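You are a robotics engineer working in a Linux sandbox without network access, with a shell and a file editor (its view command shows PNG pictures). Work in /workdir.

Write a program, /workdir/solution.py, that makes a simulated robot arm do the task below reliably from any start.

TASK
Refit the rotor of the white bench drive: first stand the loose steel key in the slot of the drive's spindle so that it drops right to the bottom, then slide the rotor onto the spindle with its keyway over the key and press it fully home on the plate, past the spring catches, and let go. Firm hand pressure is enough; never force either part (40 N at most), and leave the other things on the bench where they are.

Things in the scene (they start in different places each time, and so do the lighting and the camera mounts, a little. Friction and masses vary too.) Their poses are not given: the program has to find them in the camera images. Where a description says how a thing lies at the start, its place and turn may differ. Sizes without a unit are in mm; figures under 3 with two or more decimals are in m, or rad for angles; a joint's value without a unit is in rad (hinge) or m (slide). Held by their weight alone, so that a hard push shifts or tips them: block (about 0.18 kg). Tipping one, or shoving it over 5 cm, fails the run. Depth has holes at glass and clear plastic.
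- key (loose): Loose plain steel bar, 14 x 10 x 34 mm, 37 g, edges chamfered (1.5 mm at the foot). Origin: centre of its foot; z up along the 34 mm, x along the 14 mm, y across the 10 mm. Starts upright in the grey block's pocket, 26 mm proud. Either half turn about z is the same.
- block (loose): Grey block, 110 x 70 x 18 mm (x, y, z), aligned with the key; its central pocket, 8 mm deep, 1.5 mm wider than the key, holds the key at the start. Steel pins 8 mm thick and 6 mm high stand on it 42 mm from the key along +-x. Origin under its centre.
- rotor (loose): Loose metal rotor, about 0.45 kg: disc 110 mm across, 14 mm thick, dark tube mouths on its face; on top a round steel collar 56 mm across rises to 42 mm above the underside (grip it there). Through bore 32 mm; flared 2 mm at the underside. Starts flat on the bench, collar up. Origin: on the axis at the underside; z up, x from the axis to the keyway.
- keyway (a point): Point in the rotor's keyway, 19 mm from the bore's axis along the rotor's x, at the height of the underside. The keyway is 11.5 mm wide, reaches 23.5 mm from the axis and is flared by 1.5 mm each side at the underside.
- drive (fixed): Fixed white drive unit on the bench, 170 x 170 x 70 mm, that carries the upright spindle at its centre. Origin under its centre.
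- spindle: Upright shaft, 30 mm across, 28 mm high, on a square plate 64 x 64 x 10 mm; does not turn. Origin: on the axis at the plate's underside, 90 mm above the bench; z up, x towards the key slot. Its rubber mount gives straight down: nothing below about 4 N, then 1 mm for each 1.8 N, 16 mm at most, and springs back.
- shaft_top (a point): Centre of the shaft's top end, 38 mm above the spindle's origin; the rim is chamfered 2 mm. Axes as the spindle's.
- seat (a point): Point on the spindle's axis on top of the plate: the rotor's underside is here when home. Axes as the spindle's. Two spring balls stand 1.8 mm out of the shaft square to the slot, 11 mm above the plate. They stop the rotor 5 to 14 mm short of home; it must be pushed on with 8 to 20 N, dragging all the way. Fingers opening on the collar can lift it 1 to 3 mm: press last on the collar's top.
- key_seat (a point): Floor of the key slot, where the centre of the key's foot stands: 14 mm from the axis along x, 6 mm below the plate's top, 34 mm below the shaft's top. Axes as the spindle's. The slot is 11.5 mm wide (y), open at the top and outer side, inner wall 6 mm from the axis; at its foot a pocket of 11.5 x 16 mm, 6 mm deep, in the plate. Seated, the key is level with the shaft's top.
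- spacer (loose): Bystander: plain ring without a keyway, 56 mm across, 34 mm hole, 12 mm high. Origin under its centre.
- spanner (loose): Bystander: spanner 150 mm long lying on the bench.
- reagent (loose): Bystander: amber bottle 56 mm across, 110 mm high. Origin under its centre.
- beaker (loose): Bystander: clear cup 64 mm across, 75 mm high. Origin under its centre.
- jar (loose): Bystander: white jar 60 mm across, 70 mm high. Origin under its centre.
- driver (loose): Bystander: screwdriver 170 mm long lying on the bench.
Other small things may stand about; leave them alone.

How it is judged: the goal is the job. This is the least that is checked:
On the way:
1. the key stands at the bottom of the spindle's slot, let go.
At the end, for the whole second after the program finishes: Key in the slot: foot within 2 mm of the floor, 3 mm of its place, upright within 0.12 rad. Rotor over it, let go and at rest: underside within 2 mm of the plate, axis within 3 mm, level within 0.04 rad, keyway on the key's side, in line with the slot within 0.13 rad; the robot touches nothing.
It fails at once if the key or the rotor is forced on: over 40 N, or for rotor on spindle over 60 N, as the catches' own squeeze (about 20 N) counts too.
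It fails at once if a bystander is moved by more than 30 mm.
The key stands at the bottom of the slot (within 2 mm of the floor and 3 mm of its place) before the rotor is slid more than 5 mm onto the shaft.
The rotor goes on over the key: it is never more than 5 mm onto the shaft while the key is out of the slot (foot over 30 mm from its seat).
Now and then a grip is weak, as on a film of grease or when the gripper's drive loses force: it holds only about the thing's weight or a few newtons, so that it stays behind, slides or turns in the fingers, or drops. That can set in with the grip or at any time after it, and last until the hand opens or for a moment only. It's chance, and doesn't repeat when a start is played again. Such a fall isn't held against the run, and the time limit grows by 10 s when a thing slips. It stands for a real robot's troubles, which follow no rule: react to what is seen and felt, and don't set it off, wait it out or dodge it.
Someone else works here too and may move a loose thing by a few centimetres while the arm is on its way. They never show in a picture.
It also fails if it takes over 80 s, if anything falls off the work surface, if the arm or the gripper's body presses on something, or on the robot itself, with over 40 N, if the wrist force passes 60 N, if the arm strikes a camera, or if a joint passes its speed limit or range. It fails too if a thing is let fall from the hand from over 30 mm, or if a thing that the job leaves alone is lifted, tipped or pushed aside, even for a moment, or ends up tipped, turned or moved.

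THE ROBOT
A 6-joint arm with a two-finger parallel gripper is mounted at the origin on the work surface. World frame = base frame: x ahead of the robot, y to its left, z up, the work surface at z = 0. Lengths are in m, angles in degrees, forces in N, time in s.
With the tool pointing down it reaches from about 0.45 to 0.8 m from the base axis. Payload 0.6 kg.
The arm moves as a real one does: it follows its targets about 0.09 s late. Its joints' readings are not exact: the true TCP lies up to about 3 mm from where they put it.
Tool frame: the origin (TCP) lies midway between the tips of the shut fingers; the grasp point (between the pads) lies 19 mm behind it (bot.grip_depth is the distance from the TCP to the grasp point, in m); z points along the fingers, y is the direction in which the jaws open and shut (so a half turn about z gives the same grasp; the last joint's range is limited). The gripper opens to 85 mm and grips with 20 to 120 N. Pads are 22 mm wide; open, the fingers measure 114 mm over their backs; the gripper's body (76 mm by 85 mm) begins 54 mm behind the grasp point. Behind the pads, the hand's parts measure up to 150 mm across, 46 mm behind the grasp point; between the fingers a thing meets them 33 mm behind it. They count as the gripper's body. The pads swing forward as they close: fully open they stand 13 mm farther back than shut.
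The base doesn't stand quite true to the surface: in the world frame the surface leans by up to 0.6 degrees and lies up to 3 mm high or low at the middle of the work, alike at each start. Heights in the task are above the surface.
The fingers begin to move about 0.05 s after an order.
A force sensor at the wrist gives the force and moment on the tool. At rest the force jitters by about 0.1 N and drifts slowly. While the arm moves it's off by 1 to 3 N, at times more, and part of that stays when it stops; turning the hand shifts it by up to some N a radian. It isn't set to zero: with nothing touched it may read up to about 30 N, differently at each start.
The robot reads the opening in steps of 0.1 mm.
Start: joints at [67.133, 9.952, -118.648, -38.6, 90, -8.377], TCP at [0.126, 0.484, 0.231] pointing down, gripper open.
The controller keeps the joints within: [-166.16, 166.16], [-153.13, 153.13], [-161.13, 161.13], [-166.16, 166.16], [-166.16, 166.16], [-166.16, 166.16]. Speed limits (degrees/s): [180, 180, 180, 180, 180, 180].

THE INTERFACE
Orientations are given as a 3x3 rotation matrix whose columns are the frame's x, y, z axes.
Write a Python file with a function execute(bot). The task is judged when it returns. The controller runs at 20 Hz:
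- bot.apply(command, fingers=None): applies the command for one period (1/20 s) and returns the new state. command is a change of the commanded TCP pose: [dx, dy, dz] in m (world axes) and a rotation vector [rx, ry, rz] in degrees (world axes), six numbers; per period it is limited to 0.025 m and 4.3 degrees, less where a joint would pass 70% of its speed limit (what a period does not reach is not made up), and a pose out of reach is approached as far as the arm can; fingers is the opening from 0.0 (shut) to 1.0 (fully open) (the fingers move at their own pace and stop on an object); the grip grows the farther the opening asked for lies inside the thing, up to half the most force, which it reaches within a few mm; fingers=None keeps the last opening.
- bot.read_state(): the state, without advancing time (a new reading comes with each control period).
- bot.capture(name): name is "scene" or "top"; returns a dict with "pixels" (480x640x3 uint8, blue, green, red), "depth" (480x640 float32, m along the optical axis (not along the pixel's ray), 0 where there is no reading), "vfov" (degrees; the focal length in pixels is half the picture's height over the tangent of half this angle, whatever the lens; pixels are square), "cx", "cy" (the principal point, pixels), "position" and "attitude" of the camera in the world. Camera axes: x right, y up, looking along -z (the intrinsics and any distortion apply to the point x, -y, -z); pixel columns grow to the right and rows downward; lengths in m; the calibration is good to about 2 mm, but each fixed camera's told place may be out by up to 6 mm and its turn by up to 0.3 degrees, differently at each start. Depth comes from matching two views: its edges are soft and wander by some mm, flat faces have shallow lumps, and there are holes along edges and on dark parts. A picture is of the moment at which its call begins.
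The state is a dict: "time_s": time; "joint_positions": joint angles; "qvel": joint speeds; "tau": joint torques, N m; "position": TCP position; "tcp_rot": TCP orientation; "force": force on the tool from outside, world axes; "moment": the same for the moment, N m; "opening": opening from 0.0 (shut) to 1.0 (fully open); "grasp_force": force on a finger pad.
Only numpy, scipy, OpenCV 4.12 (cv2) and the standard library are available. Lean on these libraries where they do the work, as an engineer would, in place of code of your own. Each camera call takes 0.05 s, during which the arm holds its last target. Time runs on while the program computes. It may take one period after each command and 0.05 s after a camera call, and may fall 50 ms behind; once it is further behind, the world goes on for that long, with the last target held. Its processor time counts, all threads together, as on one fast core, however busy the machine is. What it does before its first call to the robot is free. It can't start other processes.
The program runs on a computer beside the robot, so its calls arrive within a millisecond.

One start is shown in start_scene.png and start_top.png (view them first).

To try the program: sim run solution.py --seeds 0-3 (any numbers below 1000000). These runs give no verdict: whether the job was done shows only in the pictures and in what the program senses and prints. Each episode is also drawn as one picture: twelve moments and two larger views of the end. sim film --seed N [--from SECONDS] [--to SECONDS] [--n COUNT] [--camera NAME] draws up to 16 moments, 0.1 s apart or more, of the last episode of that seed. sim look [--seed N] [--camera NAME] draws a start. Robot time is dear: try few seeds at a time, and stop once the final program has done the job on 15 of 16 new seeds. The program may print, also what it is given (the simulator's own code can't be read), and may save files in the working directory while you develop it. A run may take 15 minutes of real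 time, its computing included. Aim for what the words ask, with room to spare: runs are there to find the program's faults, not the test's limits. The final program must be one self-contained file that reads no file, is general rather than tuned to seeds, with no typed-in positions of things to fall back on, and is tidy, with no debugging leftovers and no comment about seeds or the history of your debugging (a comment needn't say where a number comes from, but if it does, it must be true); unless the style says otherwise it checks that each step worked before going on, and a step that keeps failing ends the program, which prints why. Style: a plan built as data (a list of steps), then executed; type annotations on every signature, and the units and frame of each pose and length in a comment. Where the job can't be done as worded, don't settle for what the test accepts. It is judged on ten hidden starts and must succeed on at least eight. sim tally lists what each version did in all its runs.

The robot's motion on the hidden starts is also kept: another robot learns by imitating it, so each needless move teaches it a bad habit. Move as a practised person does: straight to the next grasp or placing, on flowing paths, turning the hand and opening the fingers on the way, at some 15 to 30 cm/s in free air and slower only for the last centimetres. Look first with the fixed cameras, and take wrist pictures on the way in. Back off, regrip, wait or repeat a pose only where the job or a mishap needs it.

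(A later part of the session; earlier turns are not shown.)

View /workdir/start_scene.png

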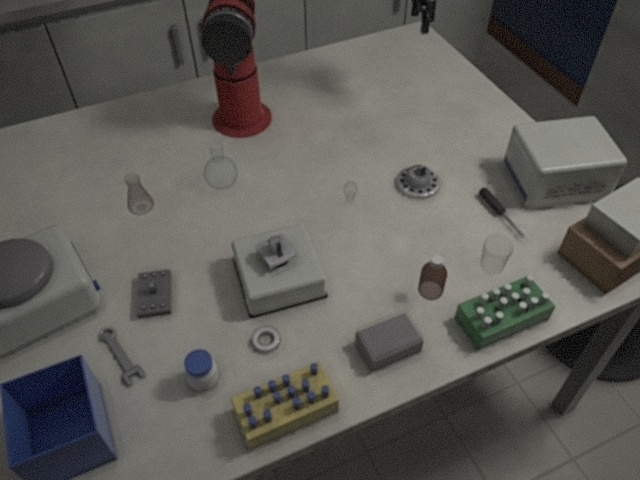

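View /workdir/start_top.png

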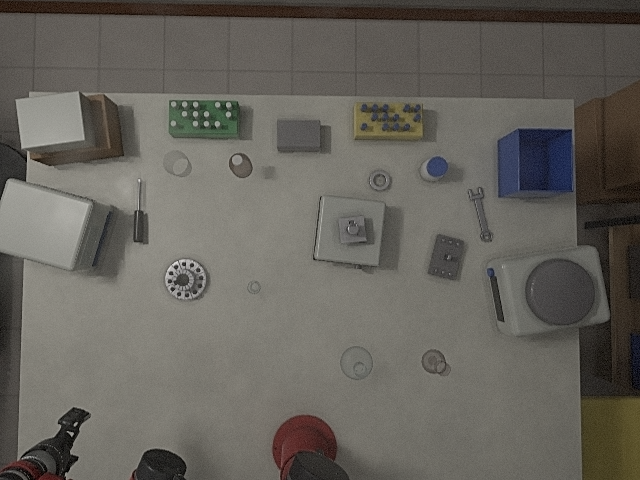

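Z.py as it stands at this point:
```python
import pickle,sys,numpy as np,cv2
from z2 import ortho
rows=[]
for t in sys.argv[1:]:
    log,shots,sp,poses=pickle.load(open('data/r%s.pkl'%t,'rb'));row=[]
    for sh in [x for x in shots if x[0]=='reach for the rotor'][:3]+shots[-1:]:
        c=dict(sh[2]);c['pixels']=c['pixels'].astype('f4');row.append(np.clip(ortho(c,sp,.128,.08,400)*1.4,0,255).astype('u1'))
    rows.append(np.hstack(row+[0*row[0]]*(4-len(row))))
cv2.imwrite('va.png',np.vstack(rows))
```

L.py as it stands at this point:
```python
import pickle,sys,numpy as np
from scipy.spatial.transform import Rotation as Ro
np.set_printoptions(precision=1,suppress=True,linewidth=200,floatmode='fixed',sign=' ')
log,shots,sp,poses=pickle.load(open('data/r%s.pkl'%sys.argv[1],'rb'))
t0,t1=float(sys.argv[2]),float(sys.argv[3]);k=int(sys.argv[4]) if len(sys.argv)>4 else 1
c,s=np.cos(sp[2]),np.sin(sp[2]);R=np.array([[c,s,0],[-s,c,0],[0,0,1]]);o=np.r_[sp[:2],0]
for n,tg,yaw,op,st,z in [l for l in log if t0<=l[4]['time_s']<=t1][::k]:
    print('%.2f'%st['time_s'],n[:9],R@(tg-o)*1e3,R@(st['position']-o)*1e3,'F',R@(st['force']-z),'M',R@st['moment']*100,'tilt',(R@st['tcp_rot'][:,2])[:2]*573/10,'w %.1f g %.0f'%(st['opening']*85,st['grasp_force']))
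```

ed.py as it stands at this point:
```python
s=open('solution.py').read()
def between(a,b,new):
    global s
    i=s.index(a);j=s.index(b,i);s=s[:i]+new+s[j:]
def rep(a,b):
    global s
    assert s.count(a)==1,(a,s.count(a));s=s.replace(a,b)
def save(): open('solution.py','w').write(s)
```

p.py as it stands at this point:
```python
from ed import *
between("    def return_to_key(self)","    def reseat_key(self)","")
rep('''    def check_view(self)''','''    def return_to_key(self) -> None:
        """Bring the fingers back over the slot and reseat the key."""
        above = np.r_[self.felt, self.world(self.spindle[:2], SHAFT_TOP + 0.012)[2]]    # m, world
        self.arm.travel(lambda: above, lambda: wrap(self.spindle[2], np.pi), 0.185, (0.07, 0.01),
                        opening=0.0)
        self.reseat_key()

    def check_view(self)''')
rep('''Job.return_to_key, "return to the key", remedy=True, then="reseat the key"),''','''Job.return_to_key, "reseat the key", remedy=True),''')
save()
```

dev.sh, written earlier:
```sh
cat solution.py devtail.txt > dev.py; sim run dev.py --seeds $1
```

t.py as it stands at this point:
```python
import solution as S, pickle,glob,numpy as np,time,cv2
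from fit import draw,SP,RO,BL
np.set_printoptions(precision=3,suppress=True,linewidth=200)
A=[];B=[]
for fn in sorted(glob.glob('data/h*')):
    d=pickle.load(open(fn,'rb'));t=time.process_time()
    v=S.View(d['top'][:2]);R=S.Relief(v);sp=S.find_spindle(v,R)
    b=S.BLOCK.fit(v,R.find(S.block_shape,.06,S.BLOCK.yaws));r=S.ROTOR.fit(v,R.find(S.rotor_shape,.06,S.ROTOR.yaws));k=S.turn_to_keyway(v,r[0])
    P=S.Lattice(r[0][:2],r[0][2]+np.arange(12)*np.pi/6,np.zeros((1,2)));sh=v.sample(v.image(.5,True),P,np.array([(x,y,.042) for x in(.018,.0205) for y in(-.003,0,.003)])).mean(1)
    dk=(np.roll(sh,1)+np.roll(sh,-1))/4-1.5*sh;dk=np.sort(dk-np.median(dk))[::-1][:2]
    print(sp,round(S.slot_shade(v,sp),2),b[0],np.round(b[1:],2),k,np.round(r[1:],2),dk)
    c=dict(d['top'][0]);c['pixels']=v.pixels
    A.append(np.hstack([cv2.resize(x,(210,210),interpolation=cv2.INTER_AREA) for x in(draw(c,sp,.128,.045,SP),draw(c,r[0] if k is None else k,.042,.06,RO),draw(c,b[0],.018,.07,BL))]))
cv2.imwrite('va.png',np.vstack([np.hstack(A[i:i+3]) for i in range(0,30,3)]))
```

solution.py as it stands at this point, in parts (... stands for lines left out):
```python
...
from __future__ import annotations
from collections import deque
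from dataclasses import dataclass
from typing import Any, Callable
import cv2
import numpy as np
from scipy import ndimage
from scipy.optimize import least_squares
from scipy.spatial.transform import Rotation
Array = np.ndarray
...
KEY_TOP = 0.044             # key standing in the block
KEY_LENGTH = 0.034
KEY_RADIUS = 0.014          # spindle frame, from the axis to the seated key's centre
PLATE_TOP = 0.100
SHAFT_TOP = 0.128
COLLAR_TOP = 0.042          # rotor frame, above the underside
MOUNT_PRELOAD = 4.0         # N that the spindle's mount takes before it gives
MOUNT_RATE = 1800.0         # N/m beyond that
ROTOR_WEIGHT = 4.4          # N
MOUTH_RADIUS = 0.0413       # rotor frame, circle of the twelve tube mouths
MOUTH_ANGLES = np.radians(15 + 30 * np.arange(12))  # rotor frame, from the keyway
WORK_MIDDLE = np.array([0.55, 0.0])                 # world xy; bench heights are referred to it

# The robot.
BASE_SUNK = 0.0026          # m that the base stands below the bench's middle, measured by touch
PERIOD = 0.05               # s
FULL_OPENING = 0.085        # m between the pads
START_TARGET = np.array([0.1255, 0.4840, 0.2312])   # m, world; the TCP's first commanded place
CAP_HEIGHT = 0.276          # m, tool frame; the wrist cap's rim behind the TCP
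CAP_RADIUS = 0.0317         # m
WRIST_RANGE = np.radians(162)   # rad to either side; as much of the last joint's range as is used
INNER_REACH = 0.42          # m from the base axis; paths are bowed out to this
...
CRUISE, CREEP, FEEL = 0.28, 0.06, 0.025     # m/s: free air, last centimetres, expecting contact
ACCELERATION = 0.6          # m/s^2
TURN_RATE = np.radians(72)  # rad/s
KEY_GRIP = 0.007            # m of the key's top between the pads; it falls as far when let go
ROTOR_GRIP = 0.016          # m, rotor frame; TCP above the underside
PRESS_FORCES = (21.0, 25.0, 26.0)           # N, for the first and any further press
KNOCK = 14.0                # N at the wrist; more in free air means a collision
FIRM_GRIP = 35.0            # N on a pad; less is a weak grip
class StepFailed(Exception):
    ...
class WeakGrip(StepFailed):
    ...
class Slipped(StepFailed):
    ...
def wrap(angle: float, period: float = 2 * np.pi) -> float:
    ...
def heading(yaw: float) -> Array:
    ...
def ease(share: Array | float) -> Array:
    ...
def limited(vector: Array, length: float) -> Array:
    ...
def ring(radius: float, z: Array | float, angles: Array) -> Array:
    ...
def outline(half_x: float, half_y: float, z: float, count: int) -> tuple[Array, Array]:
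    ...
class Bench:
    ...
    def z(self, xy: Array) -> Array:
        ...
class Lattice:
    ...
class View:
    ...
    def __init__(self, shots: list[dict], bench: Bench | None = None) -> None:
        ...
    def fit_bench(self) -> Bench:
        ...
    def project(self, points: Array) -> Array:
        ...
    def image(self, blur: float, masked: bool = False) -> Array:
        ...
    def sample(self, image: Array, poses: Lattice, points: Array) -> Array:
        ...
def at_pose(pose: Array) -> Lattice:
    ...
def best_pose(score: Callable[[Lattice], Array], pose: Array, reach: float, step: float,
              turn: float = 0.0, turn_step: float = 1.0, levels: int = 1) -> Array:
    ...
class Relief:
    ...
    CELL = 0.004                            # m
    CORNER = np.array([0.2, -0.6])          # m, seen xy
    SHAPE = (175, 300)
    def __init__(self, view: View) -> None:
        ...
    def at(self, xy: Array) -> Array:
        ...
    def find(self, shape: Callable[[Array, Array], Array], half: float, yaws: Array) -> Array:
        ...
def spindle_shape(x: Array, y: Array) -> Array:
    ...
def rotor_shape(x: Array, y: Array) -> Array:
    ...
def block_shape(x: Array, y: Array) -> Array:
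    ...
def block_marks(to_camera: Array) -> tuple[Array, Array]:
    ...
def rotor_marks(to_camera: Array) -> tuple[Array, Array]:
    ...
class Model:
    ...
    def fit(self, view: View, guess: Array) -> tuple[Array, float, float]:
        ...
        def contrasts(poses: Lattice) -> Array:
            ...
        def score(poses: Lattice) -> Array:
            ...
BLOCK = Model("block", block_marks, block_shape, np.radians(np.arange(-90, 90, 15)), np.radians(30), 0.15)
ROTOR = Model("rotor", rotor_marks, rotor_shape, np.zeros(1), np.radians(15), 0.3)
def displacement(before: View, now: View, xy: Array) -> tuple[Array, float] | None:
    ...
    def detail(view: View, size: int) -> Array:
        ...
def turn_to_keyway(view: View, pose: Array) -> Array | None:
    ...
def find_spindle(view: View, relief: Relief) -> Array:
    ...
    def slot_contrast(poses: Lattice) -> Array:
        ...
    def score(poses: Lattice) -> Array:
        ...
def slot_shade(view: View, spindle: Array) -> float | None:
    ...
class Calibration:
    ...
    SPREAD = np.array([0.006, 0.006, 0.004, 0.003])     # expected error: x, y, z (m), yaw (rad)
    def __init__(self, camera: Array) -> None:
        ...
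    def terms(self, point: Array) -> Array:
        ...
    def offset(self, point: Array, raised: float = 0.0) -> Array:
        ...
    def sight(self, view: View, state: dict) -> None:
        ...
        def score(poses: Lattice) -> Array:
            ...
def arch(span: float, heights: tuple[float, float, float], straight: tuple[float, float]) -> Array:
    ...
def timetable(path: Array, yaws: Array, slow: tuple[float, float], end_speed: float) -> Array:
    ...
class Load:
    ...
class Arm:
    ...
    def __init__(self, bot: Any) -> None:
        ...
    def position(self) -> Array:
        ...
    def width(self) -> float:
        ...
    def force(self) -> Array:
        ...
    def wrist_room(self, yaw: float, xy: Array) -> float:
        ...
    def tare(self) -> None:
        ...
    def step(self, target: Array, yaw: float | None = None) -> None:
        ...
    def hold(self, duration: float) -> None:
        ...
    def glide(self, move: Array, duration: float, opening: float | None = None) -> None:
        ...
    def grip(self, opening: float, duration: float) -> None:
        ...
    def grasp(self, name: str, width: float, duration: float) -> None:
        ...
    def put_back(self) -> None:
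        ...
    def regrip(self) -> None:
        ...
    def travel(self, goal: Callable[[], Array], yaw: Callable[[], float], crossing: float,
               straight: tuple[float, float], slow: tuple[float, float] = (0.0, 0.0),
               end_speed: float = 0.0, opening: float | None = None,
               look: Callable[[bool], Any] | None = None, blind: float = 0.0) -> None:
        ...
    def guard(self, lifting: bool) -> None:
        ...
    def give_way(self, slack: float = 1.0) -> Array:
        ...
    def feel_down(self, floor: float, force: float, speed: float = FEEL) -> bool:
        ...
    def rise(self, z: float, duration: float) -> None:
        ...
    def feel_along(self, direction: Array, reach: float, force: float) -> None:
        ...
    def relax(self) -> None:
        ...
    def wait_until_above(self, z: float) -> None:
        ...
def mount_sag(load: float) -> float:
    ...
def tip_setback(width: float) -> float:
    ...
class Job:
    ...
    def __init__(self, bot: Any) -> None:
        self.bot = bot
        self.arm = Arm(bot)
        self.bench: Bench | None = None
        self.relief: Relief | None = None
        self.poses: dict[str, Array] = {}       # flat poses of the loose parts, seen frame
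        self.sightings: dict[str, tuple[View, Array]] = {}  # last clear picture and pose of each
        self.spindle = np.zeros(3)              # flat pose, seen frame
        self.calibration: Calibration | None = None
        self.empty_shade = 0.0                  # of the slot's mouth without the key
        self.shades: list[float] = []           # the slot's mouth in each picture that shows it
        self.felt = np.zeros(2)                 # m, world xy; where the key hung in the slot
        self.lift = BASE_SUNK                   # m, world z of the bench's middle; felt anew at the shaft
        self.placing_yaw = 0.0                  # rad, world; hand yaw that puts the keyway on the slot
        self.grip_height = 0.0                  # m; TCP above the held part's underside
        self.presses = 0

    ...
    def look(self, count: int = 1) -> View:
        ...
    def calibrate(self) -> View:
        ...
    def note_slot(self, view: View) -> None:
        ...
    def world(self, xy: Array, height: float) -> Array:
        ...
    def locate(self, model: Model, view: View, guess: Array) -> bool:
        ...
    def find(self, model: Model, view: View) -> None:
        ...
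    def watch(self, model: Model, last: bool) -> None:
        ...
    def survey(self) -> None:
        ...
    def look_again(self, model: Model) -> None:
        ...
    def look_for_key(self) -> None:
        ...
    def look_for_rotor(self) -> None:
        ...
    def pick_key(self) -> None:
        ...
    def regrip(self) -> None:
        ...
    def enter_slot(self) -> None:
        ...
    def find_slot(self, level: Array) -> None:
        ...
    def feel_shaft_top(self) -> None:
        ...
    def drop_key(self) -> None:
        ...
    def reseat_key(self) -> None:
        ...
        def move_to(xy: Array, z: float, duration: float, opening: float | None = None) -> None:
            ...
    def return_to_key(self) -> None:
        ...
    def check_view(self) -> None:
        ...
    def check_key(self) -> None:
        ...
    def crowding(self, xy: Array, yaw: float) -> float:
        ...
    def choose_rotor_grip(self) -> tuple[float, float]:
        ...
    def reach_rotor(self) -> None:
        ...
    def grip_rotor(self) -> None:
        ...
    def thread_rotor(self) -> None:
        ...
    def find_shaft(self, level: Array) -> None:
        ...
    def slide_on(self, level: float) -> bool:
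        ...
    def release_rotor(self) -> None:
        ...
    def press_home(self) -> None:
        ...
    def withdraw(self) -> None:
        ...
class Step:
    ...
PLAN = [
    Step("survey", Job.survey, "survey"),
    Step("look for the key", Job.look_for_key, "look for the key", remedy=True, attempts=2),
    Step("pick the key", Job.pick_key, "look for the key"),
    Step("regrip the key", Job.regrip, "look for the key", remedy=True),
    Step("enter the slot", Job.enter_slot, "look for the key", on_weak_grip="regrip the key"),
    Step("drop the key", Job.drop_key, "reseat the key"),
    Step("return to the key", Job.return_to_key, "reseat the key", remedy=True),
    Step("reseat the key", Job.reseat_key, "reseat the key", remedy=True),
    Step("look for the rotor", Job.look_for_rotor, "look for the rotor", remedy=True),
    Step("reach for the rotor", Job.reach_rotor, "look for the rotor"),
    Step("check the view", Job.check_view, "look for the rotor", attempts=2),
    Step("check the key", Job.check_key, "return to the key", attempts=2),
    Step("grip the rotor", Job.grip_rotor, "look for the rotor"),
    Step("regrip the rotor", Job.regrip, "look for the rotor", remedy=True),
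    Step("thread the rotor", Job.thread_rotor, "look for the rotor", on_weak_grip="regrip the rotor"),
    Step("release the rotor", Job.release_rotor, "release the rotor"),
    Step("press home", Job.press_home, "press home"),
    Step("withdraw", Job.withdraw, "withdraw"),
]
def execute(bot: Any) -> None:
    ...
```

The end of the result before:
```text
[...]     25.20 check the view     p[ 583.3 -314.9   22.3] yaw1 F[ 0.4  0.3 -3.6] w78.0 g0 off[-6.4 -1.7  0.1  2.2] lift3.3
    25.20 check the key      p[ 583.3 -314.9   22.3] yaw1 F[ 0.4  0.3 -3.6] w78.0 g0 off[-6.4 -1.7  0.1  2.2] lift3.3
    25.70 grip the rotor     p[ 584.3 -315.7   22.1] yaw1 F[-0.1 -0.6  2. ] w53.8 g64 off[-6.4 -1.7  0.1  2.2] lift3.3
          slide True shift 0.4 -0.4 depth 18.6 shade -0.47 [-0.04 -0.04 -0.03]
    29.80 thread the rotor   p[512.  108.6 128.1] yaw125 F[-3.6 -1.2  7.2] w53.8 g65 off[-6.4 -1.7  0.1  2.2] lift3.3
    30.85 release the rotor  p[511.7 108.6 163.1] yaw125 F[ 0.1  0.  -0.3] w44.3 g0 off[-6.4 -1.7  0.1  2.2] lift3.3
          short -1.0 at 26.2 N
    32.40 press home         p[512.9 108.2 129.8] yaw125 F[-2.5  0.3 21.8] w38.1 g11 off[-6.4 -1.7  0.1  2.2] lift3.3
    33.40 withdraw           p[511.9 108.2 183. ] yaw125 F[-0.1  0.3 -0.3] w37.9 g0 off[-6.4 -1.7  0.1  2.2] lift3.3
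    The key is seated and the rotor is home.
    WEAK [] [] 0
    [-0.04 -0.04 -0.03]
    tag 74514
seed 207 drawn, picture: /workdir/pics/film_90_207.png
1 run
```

```bash
cd /workdir && sh dev.sh 207,14,15 | tee o.txt; python3 Z.py $(grep tag o.txt | awk '{print $2}'); python3 L.py 74514 6.0 8.5
```

View /workdir/va.png

```text
seed 207: ran (20.65 s)
  peaks (forces smoothed over 0.04 s; joint_speed as a share of its limit): {'wrist_N': 21.26, 'joint_speed': 0.29}; upsets: ['rotor was moved 16 mm at 9.2 s']
  printed:
     0.00 survey             p[124.9 482.5 227.3] yaw75 F[0. 0. 0.] w85.0 g0 off[0. 0. 0. 0.] lift2.6
     2.75 pick the key       p[433.4 393.7  37.7] yaw-4 F[0.1 0.2 0.9] w7.3 g59 off[-7.  -1.8  0.2  0.6] lift2.6
     6.80 enter the slot     p[524.8 106.3 131.6] yaw-10 F[-0.1  0.   0.1] w7.3 g59 off[-6.8 -1.3  1.   1.1] lift2.8
     8.05 drop the key       p[522.6 106.9 131. ] yaw-10 F[-0.2 -0.3  0.3] w1.0 g0 off[-6.8 -1.3  1.   1.1] lift2.8
    11.15 reach for the rotor p[ 583.5 -314.8   22. ] yaw0 F[ 0.2  0.3 -0.3] w78.0 g0 off[-6.5 -1.6  0.1  1.8] lift2.8
    11.15 check the view     p[ 583.5 -314.8   22. ] yaw0 F[ 0.2  0.3 -0.3] w78.0 g0 off[-6.5 -1.6  0.1  1.8] lift2.8
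    11.15 check the key      p[ 583.5 -314.8   22. ] yaw0 F[ 0.2  0.3 -0.3] w78.0 g0 off[-6.5 -1.6  0.1  1.8] lift2.8
    11.65 grip the rotor     p[ 584.5 -315.6   21.5] yaw0 F[-0.2 -0.4  1.9] w53.8 g64 off[-6.5 -1.6  0.1  1.8] lift2.8
          slide True shift 0.4 -0.0 depth 18.8 shade -0.47 [-0.06 -0.05 -0.06]
    15.75 thread the rotor   p[511.9 108.4 127.4] yaw125 F[-3.2 -0.7  7.2] w53.8 g65 off[-6.5 -1.6  0.1  1.8] lift2.8
    16.80 release the rotor  p[511.7 108.5 162.4] yaw125 F[-0.   0.2  0.1] w44.3 g0 off[-6.5 -1.6  0.1  1.8] lift2.8
          short -0.3 at 25.6 N
    18.25 press home         p[512.6 108.2 130.3] yaw125 F[-2.4  0.3 21.2] w38.1 g11 off[-6.5 -1.6  0.1  1.8] lift2.8
    19.25 withdraw           p[511.9 108.2 182.5] yaw125 F[0.  0.  0.5] w37.9 g0 off[-6.5 -1.6  0.1  1.8] lift2.8
    The key is seated and the rotor is home.
    WEAK [] [] 0
    tag 74514
seed 14: ran (20.8 s)
  peaks (forces smoothed over 0.04 s; joint_speed as a share of its limit): {'wrist_N': 21.95, 'joint_speed': 0.31}
  printed:
     0.00 survey             p[124.9 482.5 227.3] yaw75 F[0. 0. 0.] w85.0 g0 off[0. 0. 0. 0.] lift2.6
     2.75 pick the key       p[424.9 377.5  38.1] yaw19 F[ 0.3 -0.3  1.2] w7.1 g59 off[-4.7  4.7 -0.1  0.6] lift2.6
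     7.05 enter the slot     p[651.3 110.5 132. ] yaw23 F[-0.4 -0.   0.2] w7.1 g59 off[-3.9  5.2  0.5  2.8] lift3.1
     8.30 drop the key       p[649.1 109.3 131.4] yaw23 F[-0.2  0.   0.6] w1.0 g0 off[-3.9  5.2  0.5  2.8] lift3.1
    11.15 reach for the rotor p[ 435.  -244.6   22. ] yaw40 F[-0.2 -0.2 -0. ] w78.0 g0 off[-3.6  5.3  0.7  3.4] lift3.1
    11.15 check the view     p[ 435.  -244.6   22. ] yaw40 F[-0.2 -0.2 -0. ] w78.0 g0 off[-3.6  5.3  0.7  3.4] lift3.1
    11.15 check the key      p[ 435.  -244.6   22. ] yaw40 F[-0.2 -0.2 -0. ] w78.0 g0 off[-3.6  5.3  0.7  3.4] lift3.1
    11.65 grip the rotor     p[ 436.  -245.1   21.4] yaw40 F[-0.2 -0.2  3.6] w53.8 g65 off[-3.6  5.3  0.7  3.4] lift3.1
          slide True shift -1.3 0.3 depth 18.9 shade -0.32 [0.09 0.08 0.1 ]
    15.70 thread the rotor   p[637.5 104.8 127.6] yaw23 F[-2.1 -0.6  7.1] w53.8 g65 off[-3.6  5.3  0.7  3.4] lift3.1
    16.75 release the rotor  p[637.5 104.6 163.1] yaw23 F[-0.1 -0.1  0.2] w44.3 g0 off[-3.6  5.3  0.7  3.4] lift3.1
          short -1.0 at 26.0 N
    18.40 press home         p[638.6 104.8 129.7] yaw23 F[-3.  -0.8 21.6] w38.1 g11 off[-3.6  5.3  0.7  3.4] lift3.1
    19.40 withdraw           p[637.7 104.9 183.5] yaw23 F[-0.2 -0.3  0.2] w38.1 g0 off[-3.6  5.3  0.7  3.4] lift3.1
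    The key is seated and the rotor is home.
    WEAK [] [] 0
    tag 48326
seed 15: ran (20.7 s)
  peaks (forces smoothed over 0.04 s; joint_speed as a share of its limit): {'wrist_N': 21.78, 'joint_speed': 0.39}
  printed:
     0.00 survey             p[124.9 482.5 227.3] yaw75 F[0. 0. 0.] w85.0 g0 off[0. 0. 0. 0.] lift2.6
     3.50 pick the key       p[590.8 216.1  39.3] yaw16 F[0.3 0.  0.5] w7.1 g59 off[-0.9  3.3 -0.8  2.4] lift2.6
     7.55 enter the slot     p[559.4 -87.5 132.9] yaw-21 F[-0.2 -0.1  0.7] w7.1 g59 off[-0.8  3.5  0.5  2.1] lift3.3
     8.80 drop the key       p[557.2 -86.5 132.3] yaw-21 F[ 0.3 -0.1  0.9] w1.0 g0 off[-0.8  3.5  0.5  2.1] lift3.3
    10.90 reach for the rotor p[ 570.5 -272.2   20.3] yaw-37 F[-0.  -0.  -0.4] w78.0 g0 off[-0.9  2.9 -1.4  2.6] lift3.3
    10.90 check the view     p[ 570.5 -272.2   20.3] yaw-37 F[-0.  -0.  -0.4] w78.0 g0 off[-0.9  2.9 -1.4  2.6] lift3.3
    10.90 check the key      p[ 570.5 -272.2   20.3] yaw-37 F[-0.  -0.  -0.4] w78.0 g0 off[-0.9  2.9 -1.4  2.6] lift3.3
    11.40 grip the rotor     p[ 571.7 -272.9   20.7] yaw-37 F[ 0.1 -0.4  2.6] w53.8 g64 off[-0.9  2.9 -1.4  2.6] lift3.3
          slide True shift 1.3 -2.1 depth 28.9 shade -0.3 [0.   0.04]
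    16.00 thread the rotor   p[547.1 -85.1 118.5] yaw114 F[0.  0.  7.6] w53.8 g64 off[-0.9  2.9 -1.4  2.6] lift3.3
    17.05 release the rotor  p[547.  -85.4 153.8] yaw114 F[0.  0.2 0.1] w44.3 g0 off[-0.9  2.9 -1.4  2.6] lift3.3
          short -0.4 at 26.1 N
    18.30 press home         p[547.9 -85.7 131.2] yaw114 F[-2.3  0.6 21.7] w38.1 g11 off[-0.9  2.9 -1.4  2.6] lift3.3
    19.30 withdraw           p[547.1 -85.2 183.9] yaw114 F[-0.   0.2 -0.1] w37.9 g0 off[-0.9  2.9 -1.4  2.6] lift3.3
    The key is seated and the rotor is home.
    WEAK [] [] 0
    tag 10947
seed 14 drawn, picture: /workdir/pics/film_93_14.png
seed 15 drawn, picture: /workdir/pics/film_93_15.png
seed 207 drawn, picture: /workdir/pics/film_93_207.png
3 run
6.00 enter the [  21.6    2.3  139.7] [  21.7    2.3  141.8] F [ 0.3 -0.0 -0.1] M [-16.5  -3.3   5.8] tilt [ 0.0  0.0] w 7.3 g 59
6.05 enter the [  21.6    2.3  138.5] [  21.7    2.3  140.6] F [ 0.3 -0.2 -0.1] M [-17.3  -3.5   6.0] tilt [ 0.0  0.0] w 7.3 g 59
6.10 enter the [  21.6    2.3  137.2] [  21.7    2.3  139.3] F [-0.3 -0.2 -0.0] M [-17.1  -3.3   7.0] tilt [ 0.0  0.0] w 7.3 g 59
6.15 enter the [  21.6    2.3  136.0] [  21.7    2.3  138.1] F [-0.1  0.1 -0.1] M [-17.2  -4.1   6.9] tilt [ 0.0  0.0] w 7.3 g 59
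6.20 enter the [  21.6    2.3  134.7] [  21.7    2.3  136.8] F [ 0.2 -0.4  0.4] M [-16.1  -3.6   6.8] tilt [ 0.0  0.0] w 7.3 g 59
6.25 enter the [  21.6    2.3  133.5] [  21.7    2.3  135.6] F [-0.1 -0.1  0.4] M [-17.4  -2.2   7.1] tilt [ 0.0  0.0] w 7.3 g 59
6.30 enter the [  21.6    2.3  132.2] [  21.7    2.3  134.3] F [ 0.1 -0.2  0.3] M [-17.0  -2.8   7.7] tilt [ 0.0  0.0] w 7.3 g 59
6.35 enter the [  21.6    2.3  131.0] [  21.7    2.3  133.1] F [ 0.2 -0.4  0.4] M [-17.3  -2.8   5.9] tilt [ 0.0  0.0] w 7.3 g 59
6.40 enter the [  21.6    2.3  130.2] [  21.7    2.3  131.8] F [ 0.3  0.1  0.1] M [-15.9  -2.9   6.0] tilt [ 0.0  0.0] w 7.3 g 59
6.45 enter the [  21.6    2.3  129.5] [  21.6    2.2  130.7] F [ 0.1 -0.1 -0.1] M [-17.3  -3.2   6.3] tilt [-0.0 -0.0] w 7.3 g 59
6.50 enter the [  21.6    2.3  128.7] [  21.7    2.3  130.2] F [-3.0 -0.9  3.8] M [-35.8  61.8   5.4] tilt [ 0.0  0.0] w 7.3 g 61
6.55 enter the [  21.6    2.3  129.3] [  21.8    2.3  129.7] F [-3.5 -1.1  4.9] M [-46.1  75.4   5.5] tilt [ 0.0 -0.0] w 7.3 g 61
6.60 enter the [  21.6    2.3  130.7] [  21.8    2.3  129.5] F [-2.7 -0.9  4.6] M [-32.0  64.7   5.0] tilt [ 0.0  0.0] w 7.3 g 61
6.65 enter the [  21.6    2.3  132.0] [  21.7    2.3  129.9] F [-1.4 -0.5  3.9] M [-37.0  33.8   5.2] tilt [ 0.0 -0.0] w 7.3 g 61
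6.70 enter the [  21.6    2.3  132.7] [  21.5    2.1  130.6] F [ 0.3 -0.1  0.4] M [-18.4  -4.4   6.5] tilt [-0.0 -0.0] w 7.3 g 59
6.75 enter the [  21.6    2.3  132.7] [  21.0    2.1  131.0] F [-0.3 -0.3 -0.0] M [-17.7  -0.4   5.5] tilt [-0.1 -0.0] w 7.3 g 59
6.80 enter the [  21.6    2.3  132.7] [  21.0    2.1  131.6] F [-0.1  0.0  0.1] M [-16.7  -3.1   7.0] tilt [-0.1 -0.0] w 7.3 g 59
6.85 drop the  [  21.1    2.3  132.7] [  21.4    2.1  132.1] F [-0.0  0.2  0.3] M [-16.6  -4.3   7.3] tilt [-0.1 -0.0] w 7.3 g 59
6.90 drop the  [  20.6    2.3  132.7] [  21.2    2.1  132.2] F [-0.3 -0.1  0.1] M [-17.9  -2.3   6.6] tilt [-0.1 -0.0] w 7.3 g 59
6.95 drop the  [  20.1    2.3  132.7] [  21.2    2.1  132.5] F [ 0.2 -0.2  0.2] M [-16.1  -4.5   6.5] tilt [-0.0 -0.0] w 7.3 g 59
7.00 drop the  [  19.6    2.3  132.7] [  20.8    2.0  132.7] F [ 0.0 -0.1  0.3] M [-16.7  -3.9   6.9] tilt [-0.0 -0.0] w 7.3 g 59
7.05 drop the  [  19.1    2.3  132.7] [  20.2    1.9  132.6] F [ 0.1 -0.1 -0.1] M [-17.5  -4.0   6.5] tilt [-0.0 -0.0] w 7.3 g 59
7.10 drop the  [  18.6    2.3  132.7] [  19.6    1.8  132.5] F [ 0.1  0.0  0.1] M [-18.0  -2.9   6.4] tilt [-0.0 -0.0] w 7.3 g 59
7.15 drop the  [  18.6    2.3  132.7] [  19.2    1.8  132.6] F [-0.0 -0.5  0.3] M [-18.6  -2.6   7.4] tilt [-0.0 -0.0] w 7.3 g 59
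7.20 drop the  [  18.6    2.3  132.7] [  18.8    1.9  132.6] F [-0.0  0.0  0.2] M [-17.1  -3.7   6.9] tilt [-0.0 -0.0] w 7.3 g 59
7.25 drop the  [  18.6    2.3  132.7] [  18.8    2.0  132.7] F [ 0.1 -0.4 -0.0] M [-16.7  -2.7   7.7] tilt [-0.0 -0.0] w 7.3 g 59
7.30 drop the  [  18.6    2.3  132.2] [  18.8    2.0  132.7] F [ 0.2 -0.1  0.1] M [-17.5  -3.9   8.0] tilt [-0.0  0.0] w 7.3 g 59
7.35 drop the  [  18.6    2.3  131.3] [  18.9    2.1  132.8] F [ 0.3 -0.0  0.2] M [-17.3  -3.0   6.5] tilt [ 0.0  0.0] w 7.3 g 59
7.40 drop the  [  18.6    2.3  130.9] [  19.2    2.3  132.9] F [ 0.3 -0.1  0.3] M [-17.1  -4.6   7.0] tilt [ 0.1  0.0] w 7.3 g 59
7.45 drop the  [  18.6    2.3  130.9] [  19.2    2.3  132.4] F [ 0.6 -0.1  0.4] M [-16.2  -4.8   5.7] tilt [ 0.1  0.0] w 7.3 g 59
7.50 drop the  [  18.6    2.3  130.9] [  18.8    2.2  131.5] F [ 0.0 -0.2 -0.5] M [-19.5  -2.4   6.7] tilt [ 0.0  0.0] w 7.3 g 59
7.55 drop the  [  18.6    2.3  130.9] [  18.6    2.2  131.2] F [ 0.0 -0.2 -0.0] M [-17.6  -4.6   7.6] tilt [ 0.0  0.0] w 7.3 g 59
7.60 drop the  [  18.6    2.3  130.9] [  18.8    2.3  131.3] F [-0.0  0.0  0.2] M [-16.6  -1.8   6.9] tilt [ 0.0  0.0] w 9.0 g 20
7.65 drop the  [  18.6    2.3  130.9] [  18.8    2.3  131.3] F [-0.0 -0.3  0.3] M [-18.2  -2.2   7.2] tilt [ 0.0  0.0] w 11.9 g 0
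7.70 drop the  [  18.6    2.3  130.9] [  18.8    2.3  131.3] F [-0.2 -0.2  0.6] M [-16.1  -3.4   6.3] tilt [ 0.0  0.0] w 14.8 g 0
7.75 drop the  [  18.6    2.3  130.9] [  18.8    2.3  131.3] F [-0.2 -0.2  0.6] M [-17.6  -2.4   6.3] tilt [ 0.0  0.0] w 15.0 g 0
7.80 drop the  [  18.6    2.3  130.9] [  18.8    2.3  131.2] F [ 0.3 -0.1  0.3] M [-17.0  -3.3   7.0] tilt [ 0.0  0.0] w 15.0 g 0
7.85 drop the  [  18.6    2.3  130.9] [  18.8    2.3  131.1] F [-0.1 -0.2  0.5] M [-15.7  -3.3   7.3] tilt [ 0.0  0.0] w 10.8 g 0
7.90 drop the  [  18.6    2.3  130.9] [  18.7    2.3  131.1] F [-0.1 -0.3  0.6] M [-17.3  -3.2   6.5] tilt [ 0.0  0.0] w 6.1 g 0
7.95 drop the  [  18.6    2.3  130.9] [  18.7    2.3  131.0] F [ 0.3 -0.2  0.4] M [-17.0  -3.7   6.5] tilt [ 0.0  0.0] w 1.5 g 0
8.00 drop the  [  18.6    2.3  130.9] [  18.7    2.3  131.0] F [ 0.0 -0.2  0.5] M [-16.0  -3.9   6.3] tilt [ 0.0  0.0] w 1.0 g 0
8.05 drop the  [  18.6    2.3  130.9] [  18.7    2.3  131.0] F [-0.1 -0.4  0.3] M [-16.0  -2.5   7.2] tilt [ 0.0  0.0] w 1.0 g 0
8.10 reach for [  18.6    2.3  132.1] [  18.7    2.3  131.0] F [ 0.0  0.1  0.0] M [-16.3  -3.5   6.5] tilt [ 0.0  0.0] w 1.0 g 0
8.15 reach for [  18.6    2.3  133.9] [  18.5    2.2  131.0] F [ 0.6  0.3  0.2] M [-14.9  -6.0   5.8] tilt [-0.0 -0.0] w 1.7 g 0
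8.20 reach for [  18.6    2.3  137.6] [  17.6    1.9  131.3] F [ 0.2 -0.0 -0.8] M [-17.8  -2.0   6.0] tilt [-0.2 -0.0] w 1.9 g 0
8.25 reach for [  18.8    1.7  141.4] [  16.9    1.9  133.2] F [-0.1  0.0 -1.4] M [-16.1  -1.2   6.9] tilt [-0.3 -0.1] w 2.5 g 0
8.30 reach for [ 19.4  -0.5 144.5] [  17.4    2.0  137.4] F [-0.5 -0.0 -0.4] M [-16.7  -2.6   6.2] tilt [-0.2 -0.0] w 3.1 g 0
8.35 reach for [ 20.6  -4.6 147.3] [  18.8    1.5  142.4] F [-0.5  1.0 -0.2] M [-9.5 -2.8  7.8] tilt [-0.0  0.0] w 3.8 g 0
8.40 reach for [ 22.3 -10.4 149.8] [ 20.1  -1.2 146.2] F [ 0.2  1.6  0.2] M [-9.7 -2.7  5.5] tilt [ 0.1  0.0] w 4.9 g 0
8.45 reach for [ 24.5 -17.9 152.1] [ 21.3  -6.1 148.9] F [-0.2  1.0 -0.0] M [-11.3  -1.2   6.8] tilt [ 0.1  0.0] w 6.7 g 0
8.50 reach for [ 27.1 -26.9 154.0] [ 23.0 -12.7 151.0] F [-0.1  0.7  0.8] M [-11.7  -1.3   6.3] tilt [ 0.0  0.0] w 9.2 g 0
```

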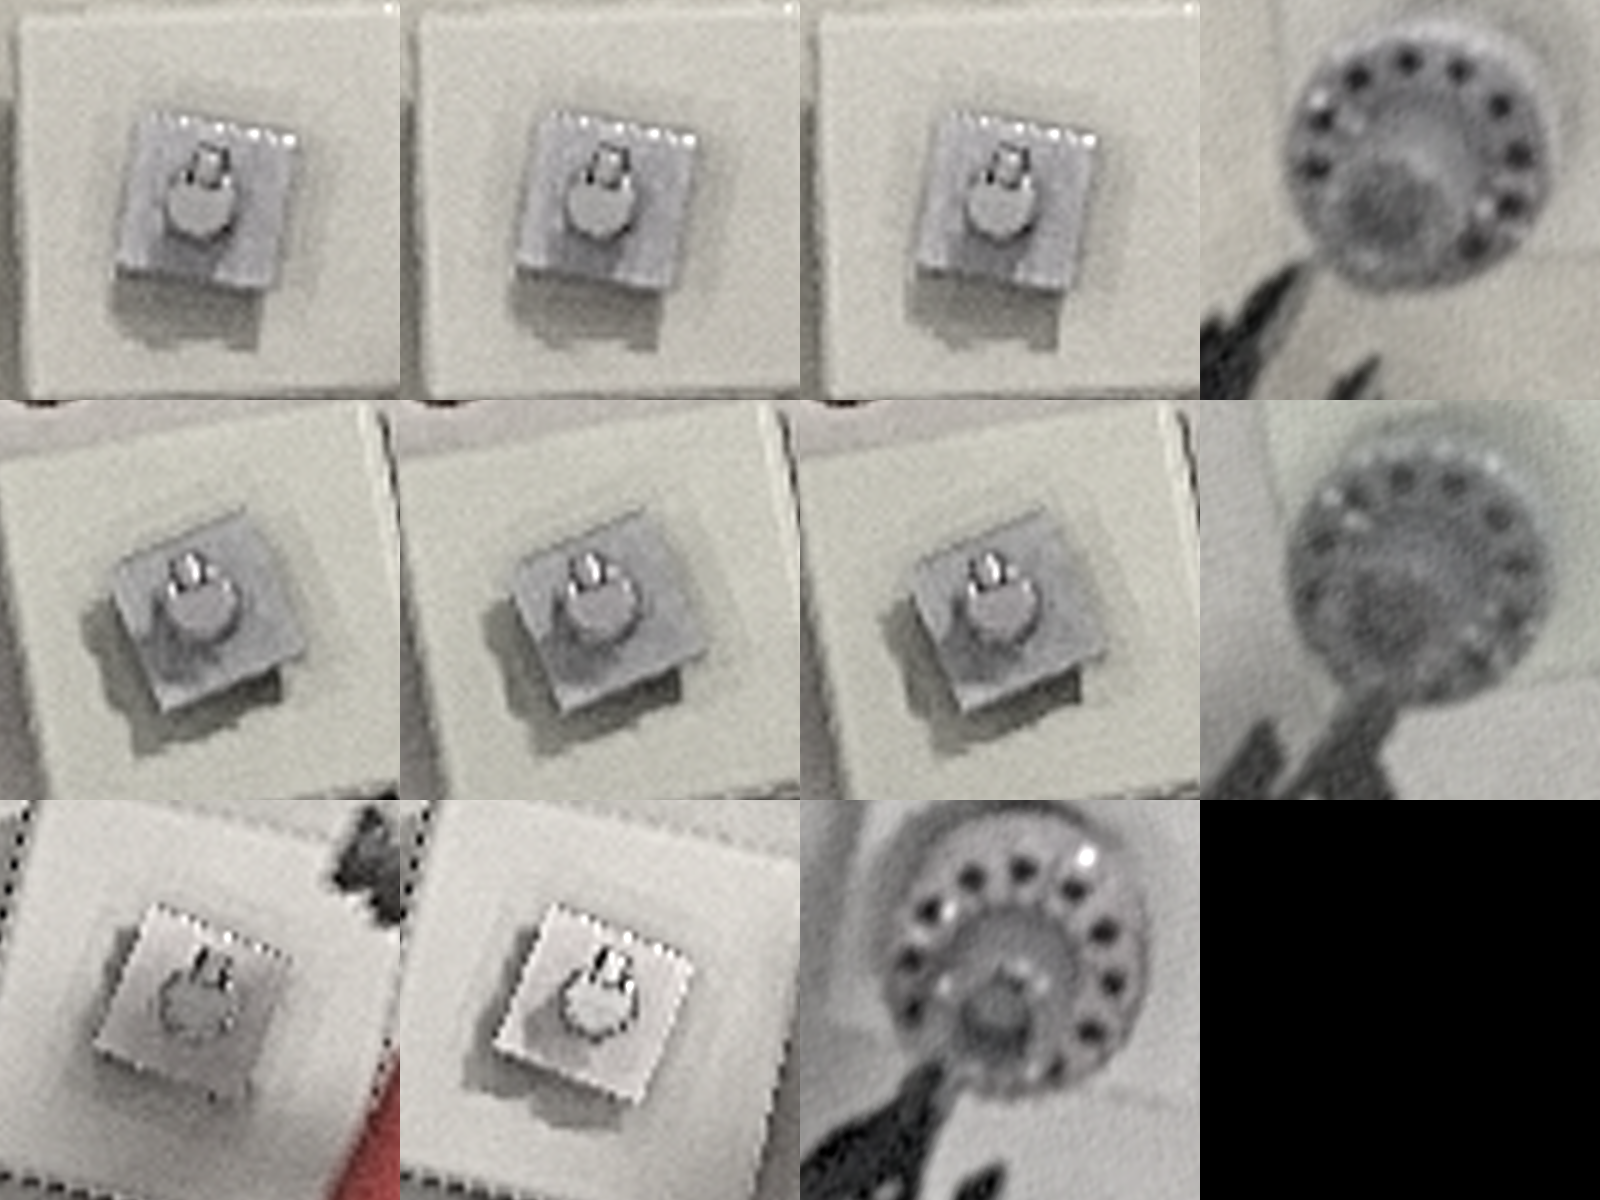

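```bash
cd /workdir && cat > p.py <<'E'
from ed import *
rep("BASE_SUNK = 0.0026          # m that the base stands below the bench's middle, measured by touch",
    "BENCH_LEVEL = 0.0026        # m, world z of the bench's middle, measured by touch; alike at each start")
rep("self.lift = BASE_SUNK                   #","self.lift = BENCH_LEVEL                 #")
save()
E
python3 p.py; awk 'length>108' solution.py; grep -n "BASE_SUNK\|seed" solution.py; python3 -c "import solution"; sim run solution.py --seeds 300-307 | tee f1.txt
```

```text
seed 300: ran (21.25 s)
  peaks (forces smoothed over 0.04 s; joint_speed as a share of its limit): {'wrist_N': 21.88, 'joint_speed': 0.39}; upsets: ['rotor was moved 15 mm at 1.5 s']
  printed:
    The key is seated and the rotor is home.
seed 301: ran (22.6 s)
  peaks (forces smoothed over 0.04 s; joint_speed as a share of its limit): {'wrist_N': 22.6, 'joint_speed': 0.31}; upsets: ['rotor was moved 23 mm at 11.0 s']
  printed:
    The key is seated and the rotor is home.
seed 302: ran (20.05 s)
  peaks (forces smoothed over 0.04 s; joint_speed as a share of its limit): {'wrist_N': 22.05, 'joint_speed': 0.57}; upsets: ['rotor was moved 35 mm at 9.3 s']
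  printed:
    The key is seated and the rotor is home.
seed 303: ran (49.75 s)
  peaks (forces smoothed over 0.04 s; joint_speed as a share of its limit): {'wrist_N': 6.6, 'joint_speed': 0.22}
  printed:
    enter the slot: the key does not go into the slot
    enter the slot: the key does not go into the slot
    enter the slot: the key does not go into the slot
    Stopped: 'enter the slot' failed 3 times.
seed 304: ran (20.2 s)
  peaks (forces smoothed over 0.04 s; joint_speed as a share of its limit): {'wrist_N': 21.92, 'joint_speed': 0.37}
  printed:
    The key is seated and the rotor is home.
seed 305: ran (24.35 s)
  peaks (forces smoothed over 0.04 s; joint_speed as a share of its limit): {'wrist_N': 20.8, 'joint_speed': 0.38}; upsets: ['rotor was moved 32 mm at 1.4 s']
  printed:
    reach for the rotor: the rotor has been moved
    The key is seated and the rotor is home.
seed 306: ran (20.6 s)
  peaks (forces smoothed over 0.04 s; joint_speed as a share of its limit): {'wrist_N': 21.68, 'joint_speed': 0.35}; upsets: ['rotor was moved 31 mm at 6.9 s']
  printed:
    The key is seated and the rotor is home.
seed 307: ran (21.4 s)
  peaks (forces smoothed over 0.04 s; joint_speed as a share of its limit): {'wrist_N': 21.59, 'joint_speed': 0.27}
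  printed:
    The key is seated and the rotor is home.
seed 300 drawn, picture: /workdir/pics/film_101_300.png
seed 301 drawn, picture: /workdir/pics/film_101_301.png
seed 302 drawn, picture: /workdir/pics/film_101_302.png
seed 303 drawn, picture: /workdir/pics/film_101_303.png
seed 304 drawn, picture: /workdir/pics/film_101_304.png
seed 305 drawn, picture: /workdir/pics/film_101_305.png
seed 306 drawn, picture: /workdir/pics/film_101_306.png
seed 307 drawn, picture: /workdir/pics/film_101_307.png
8 run
```

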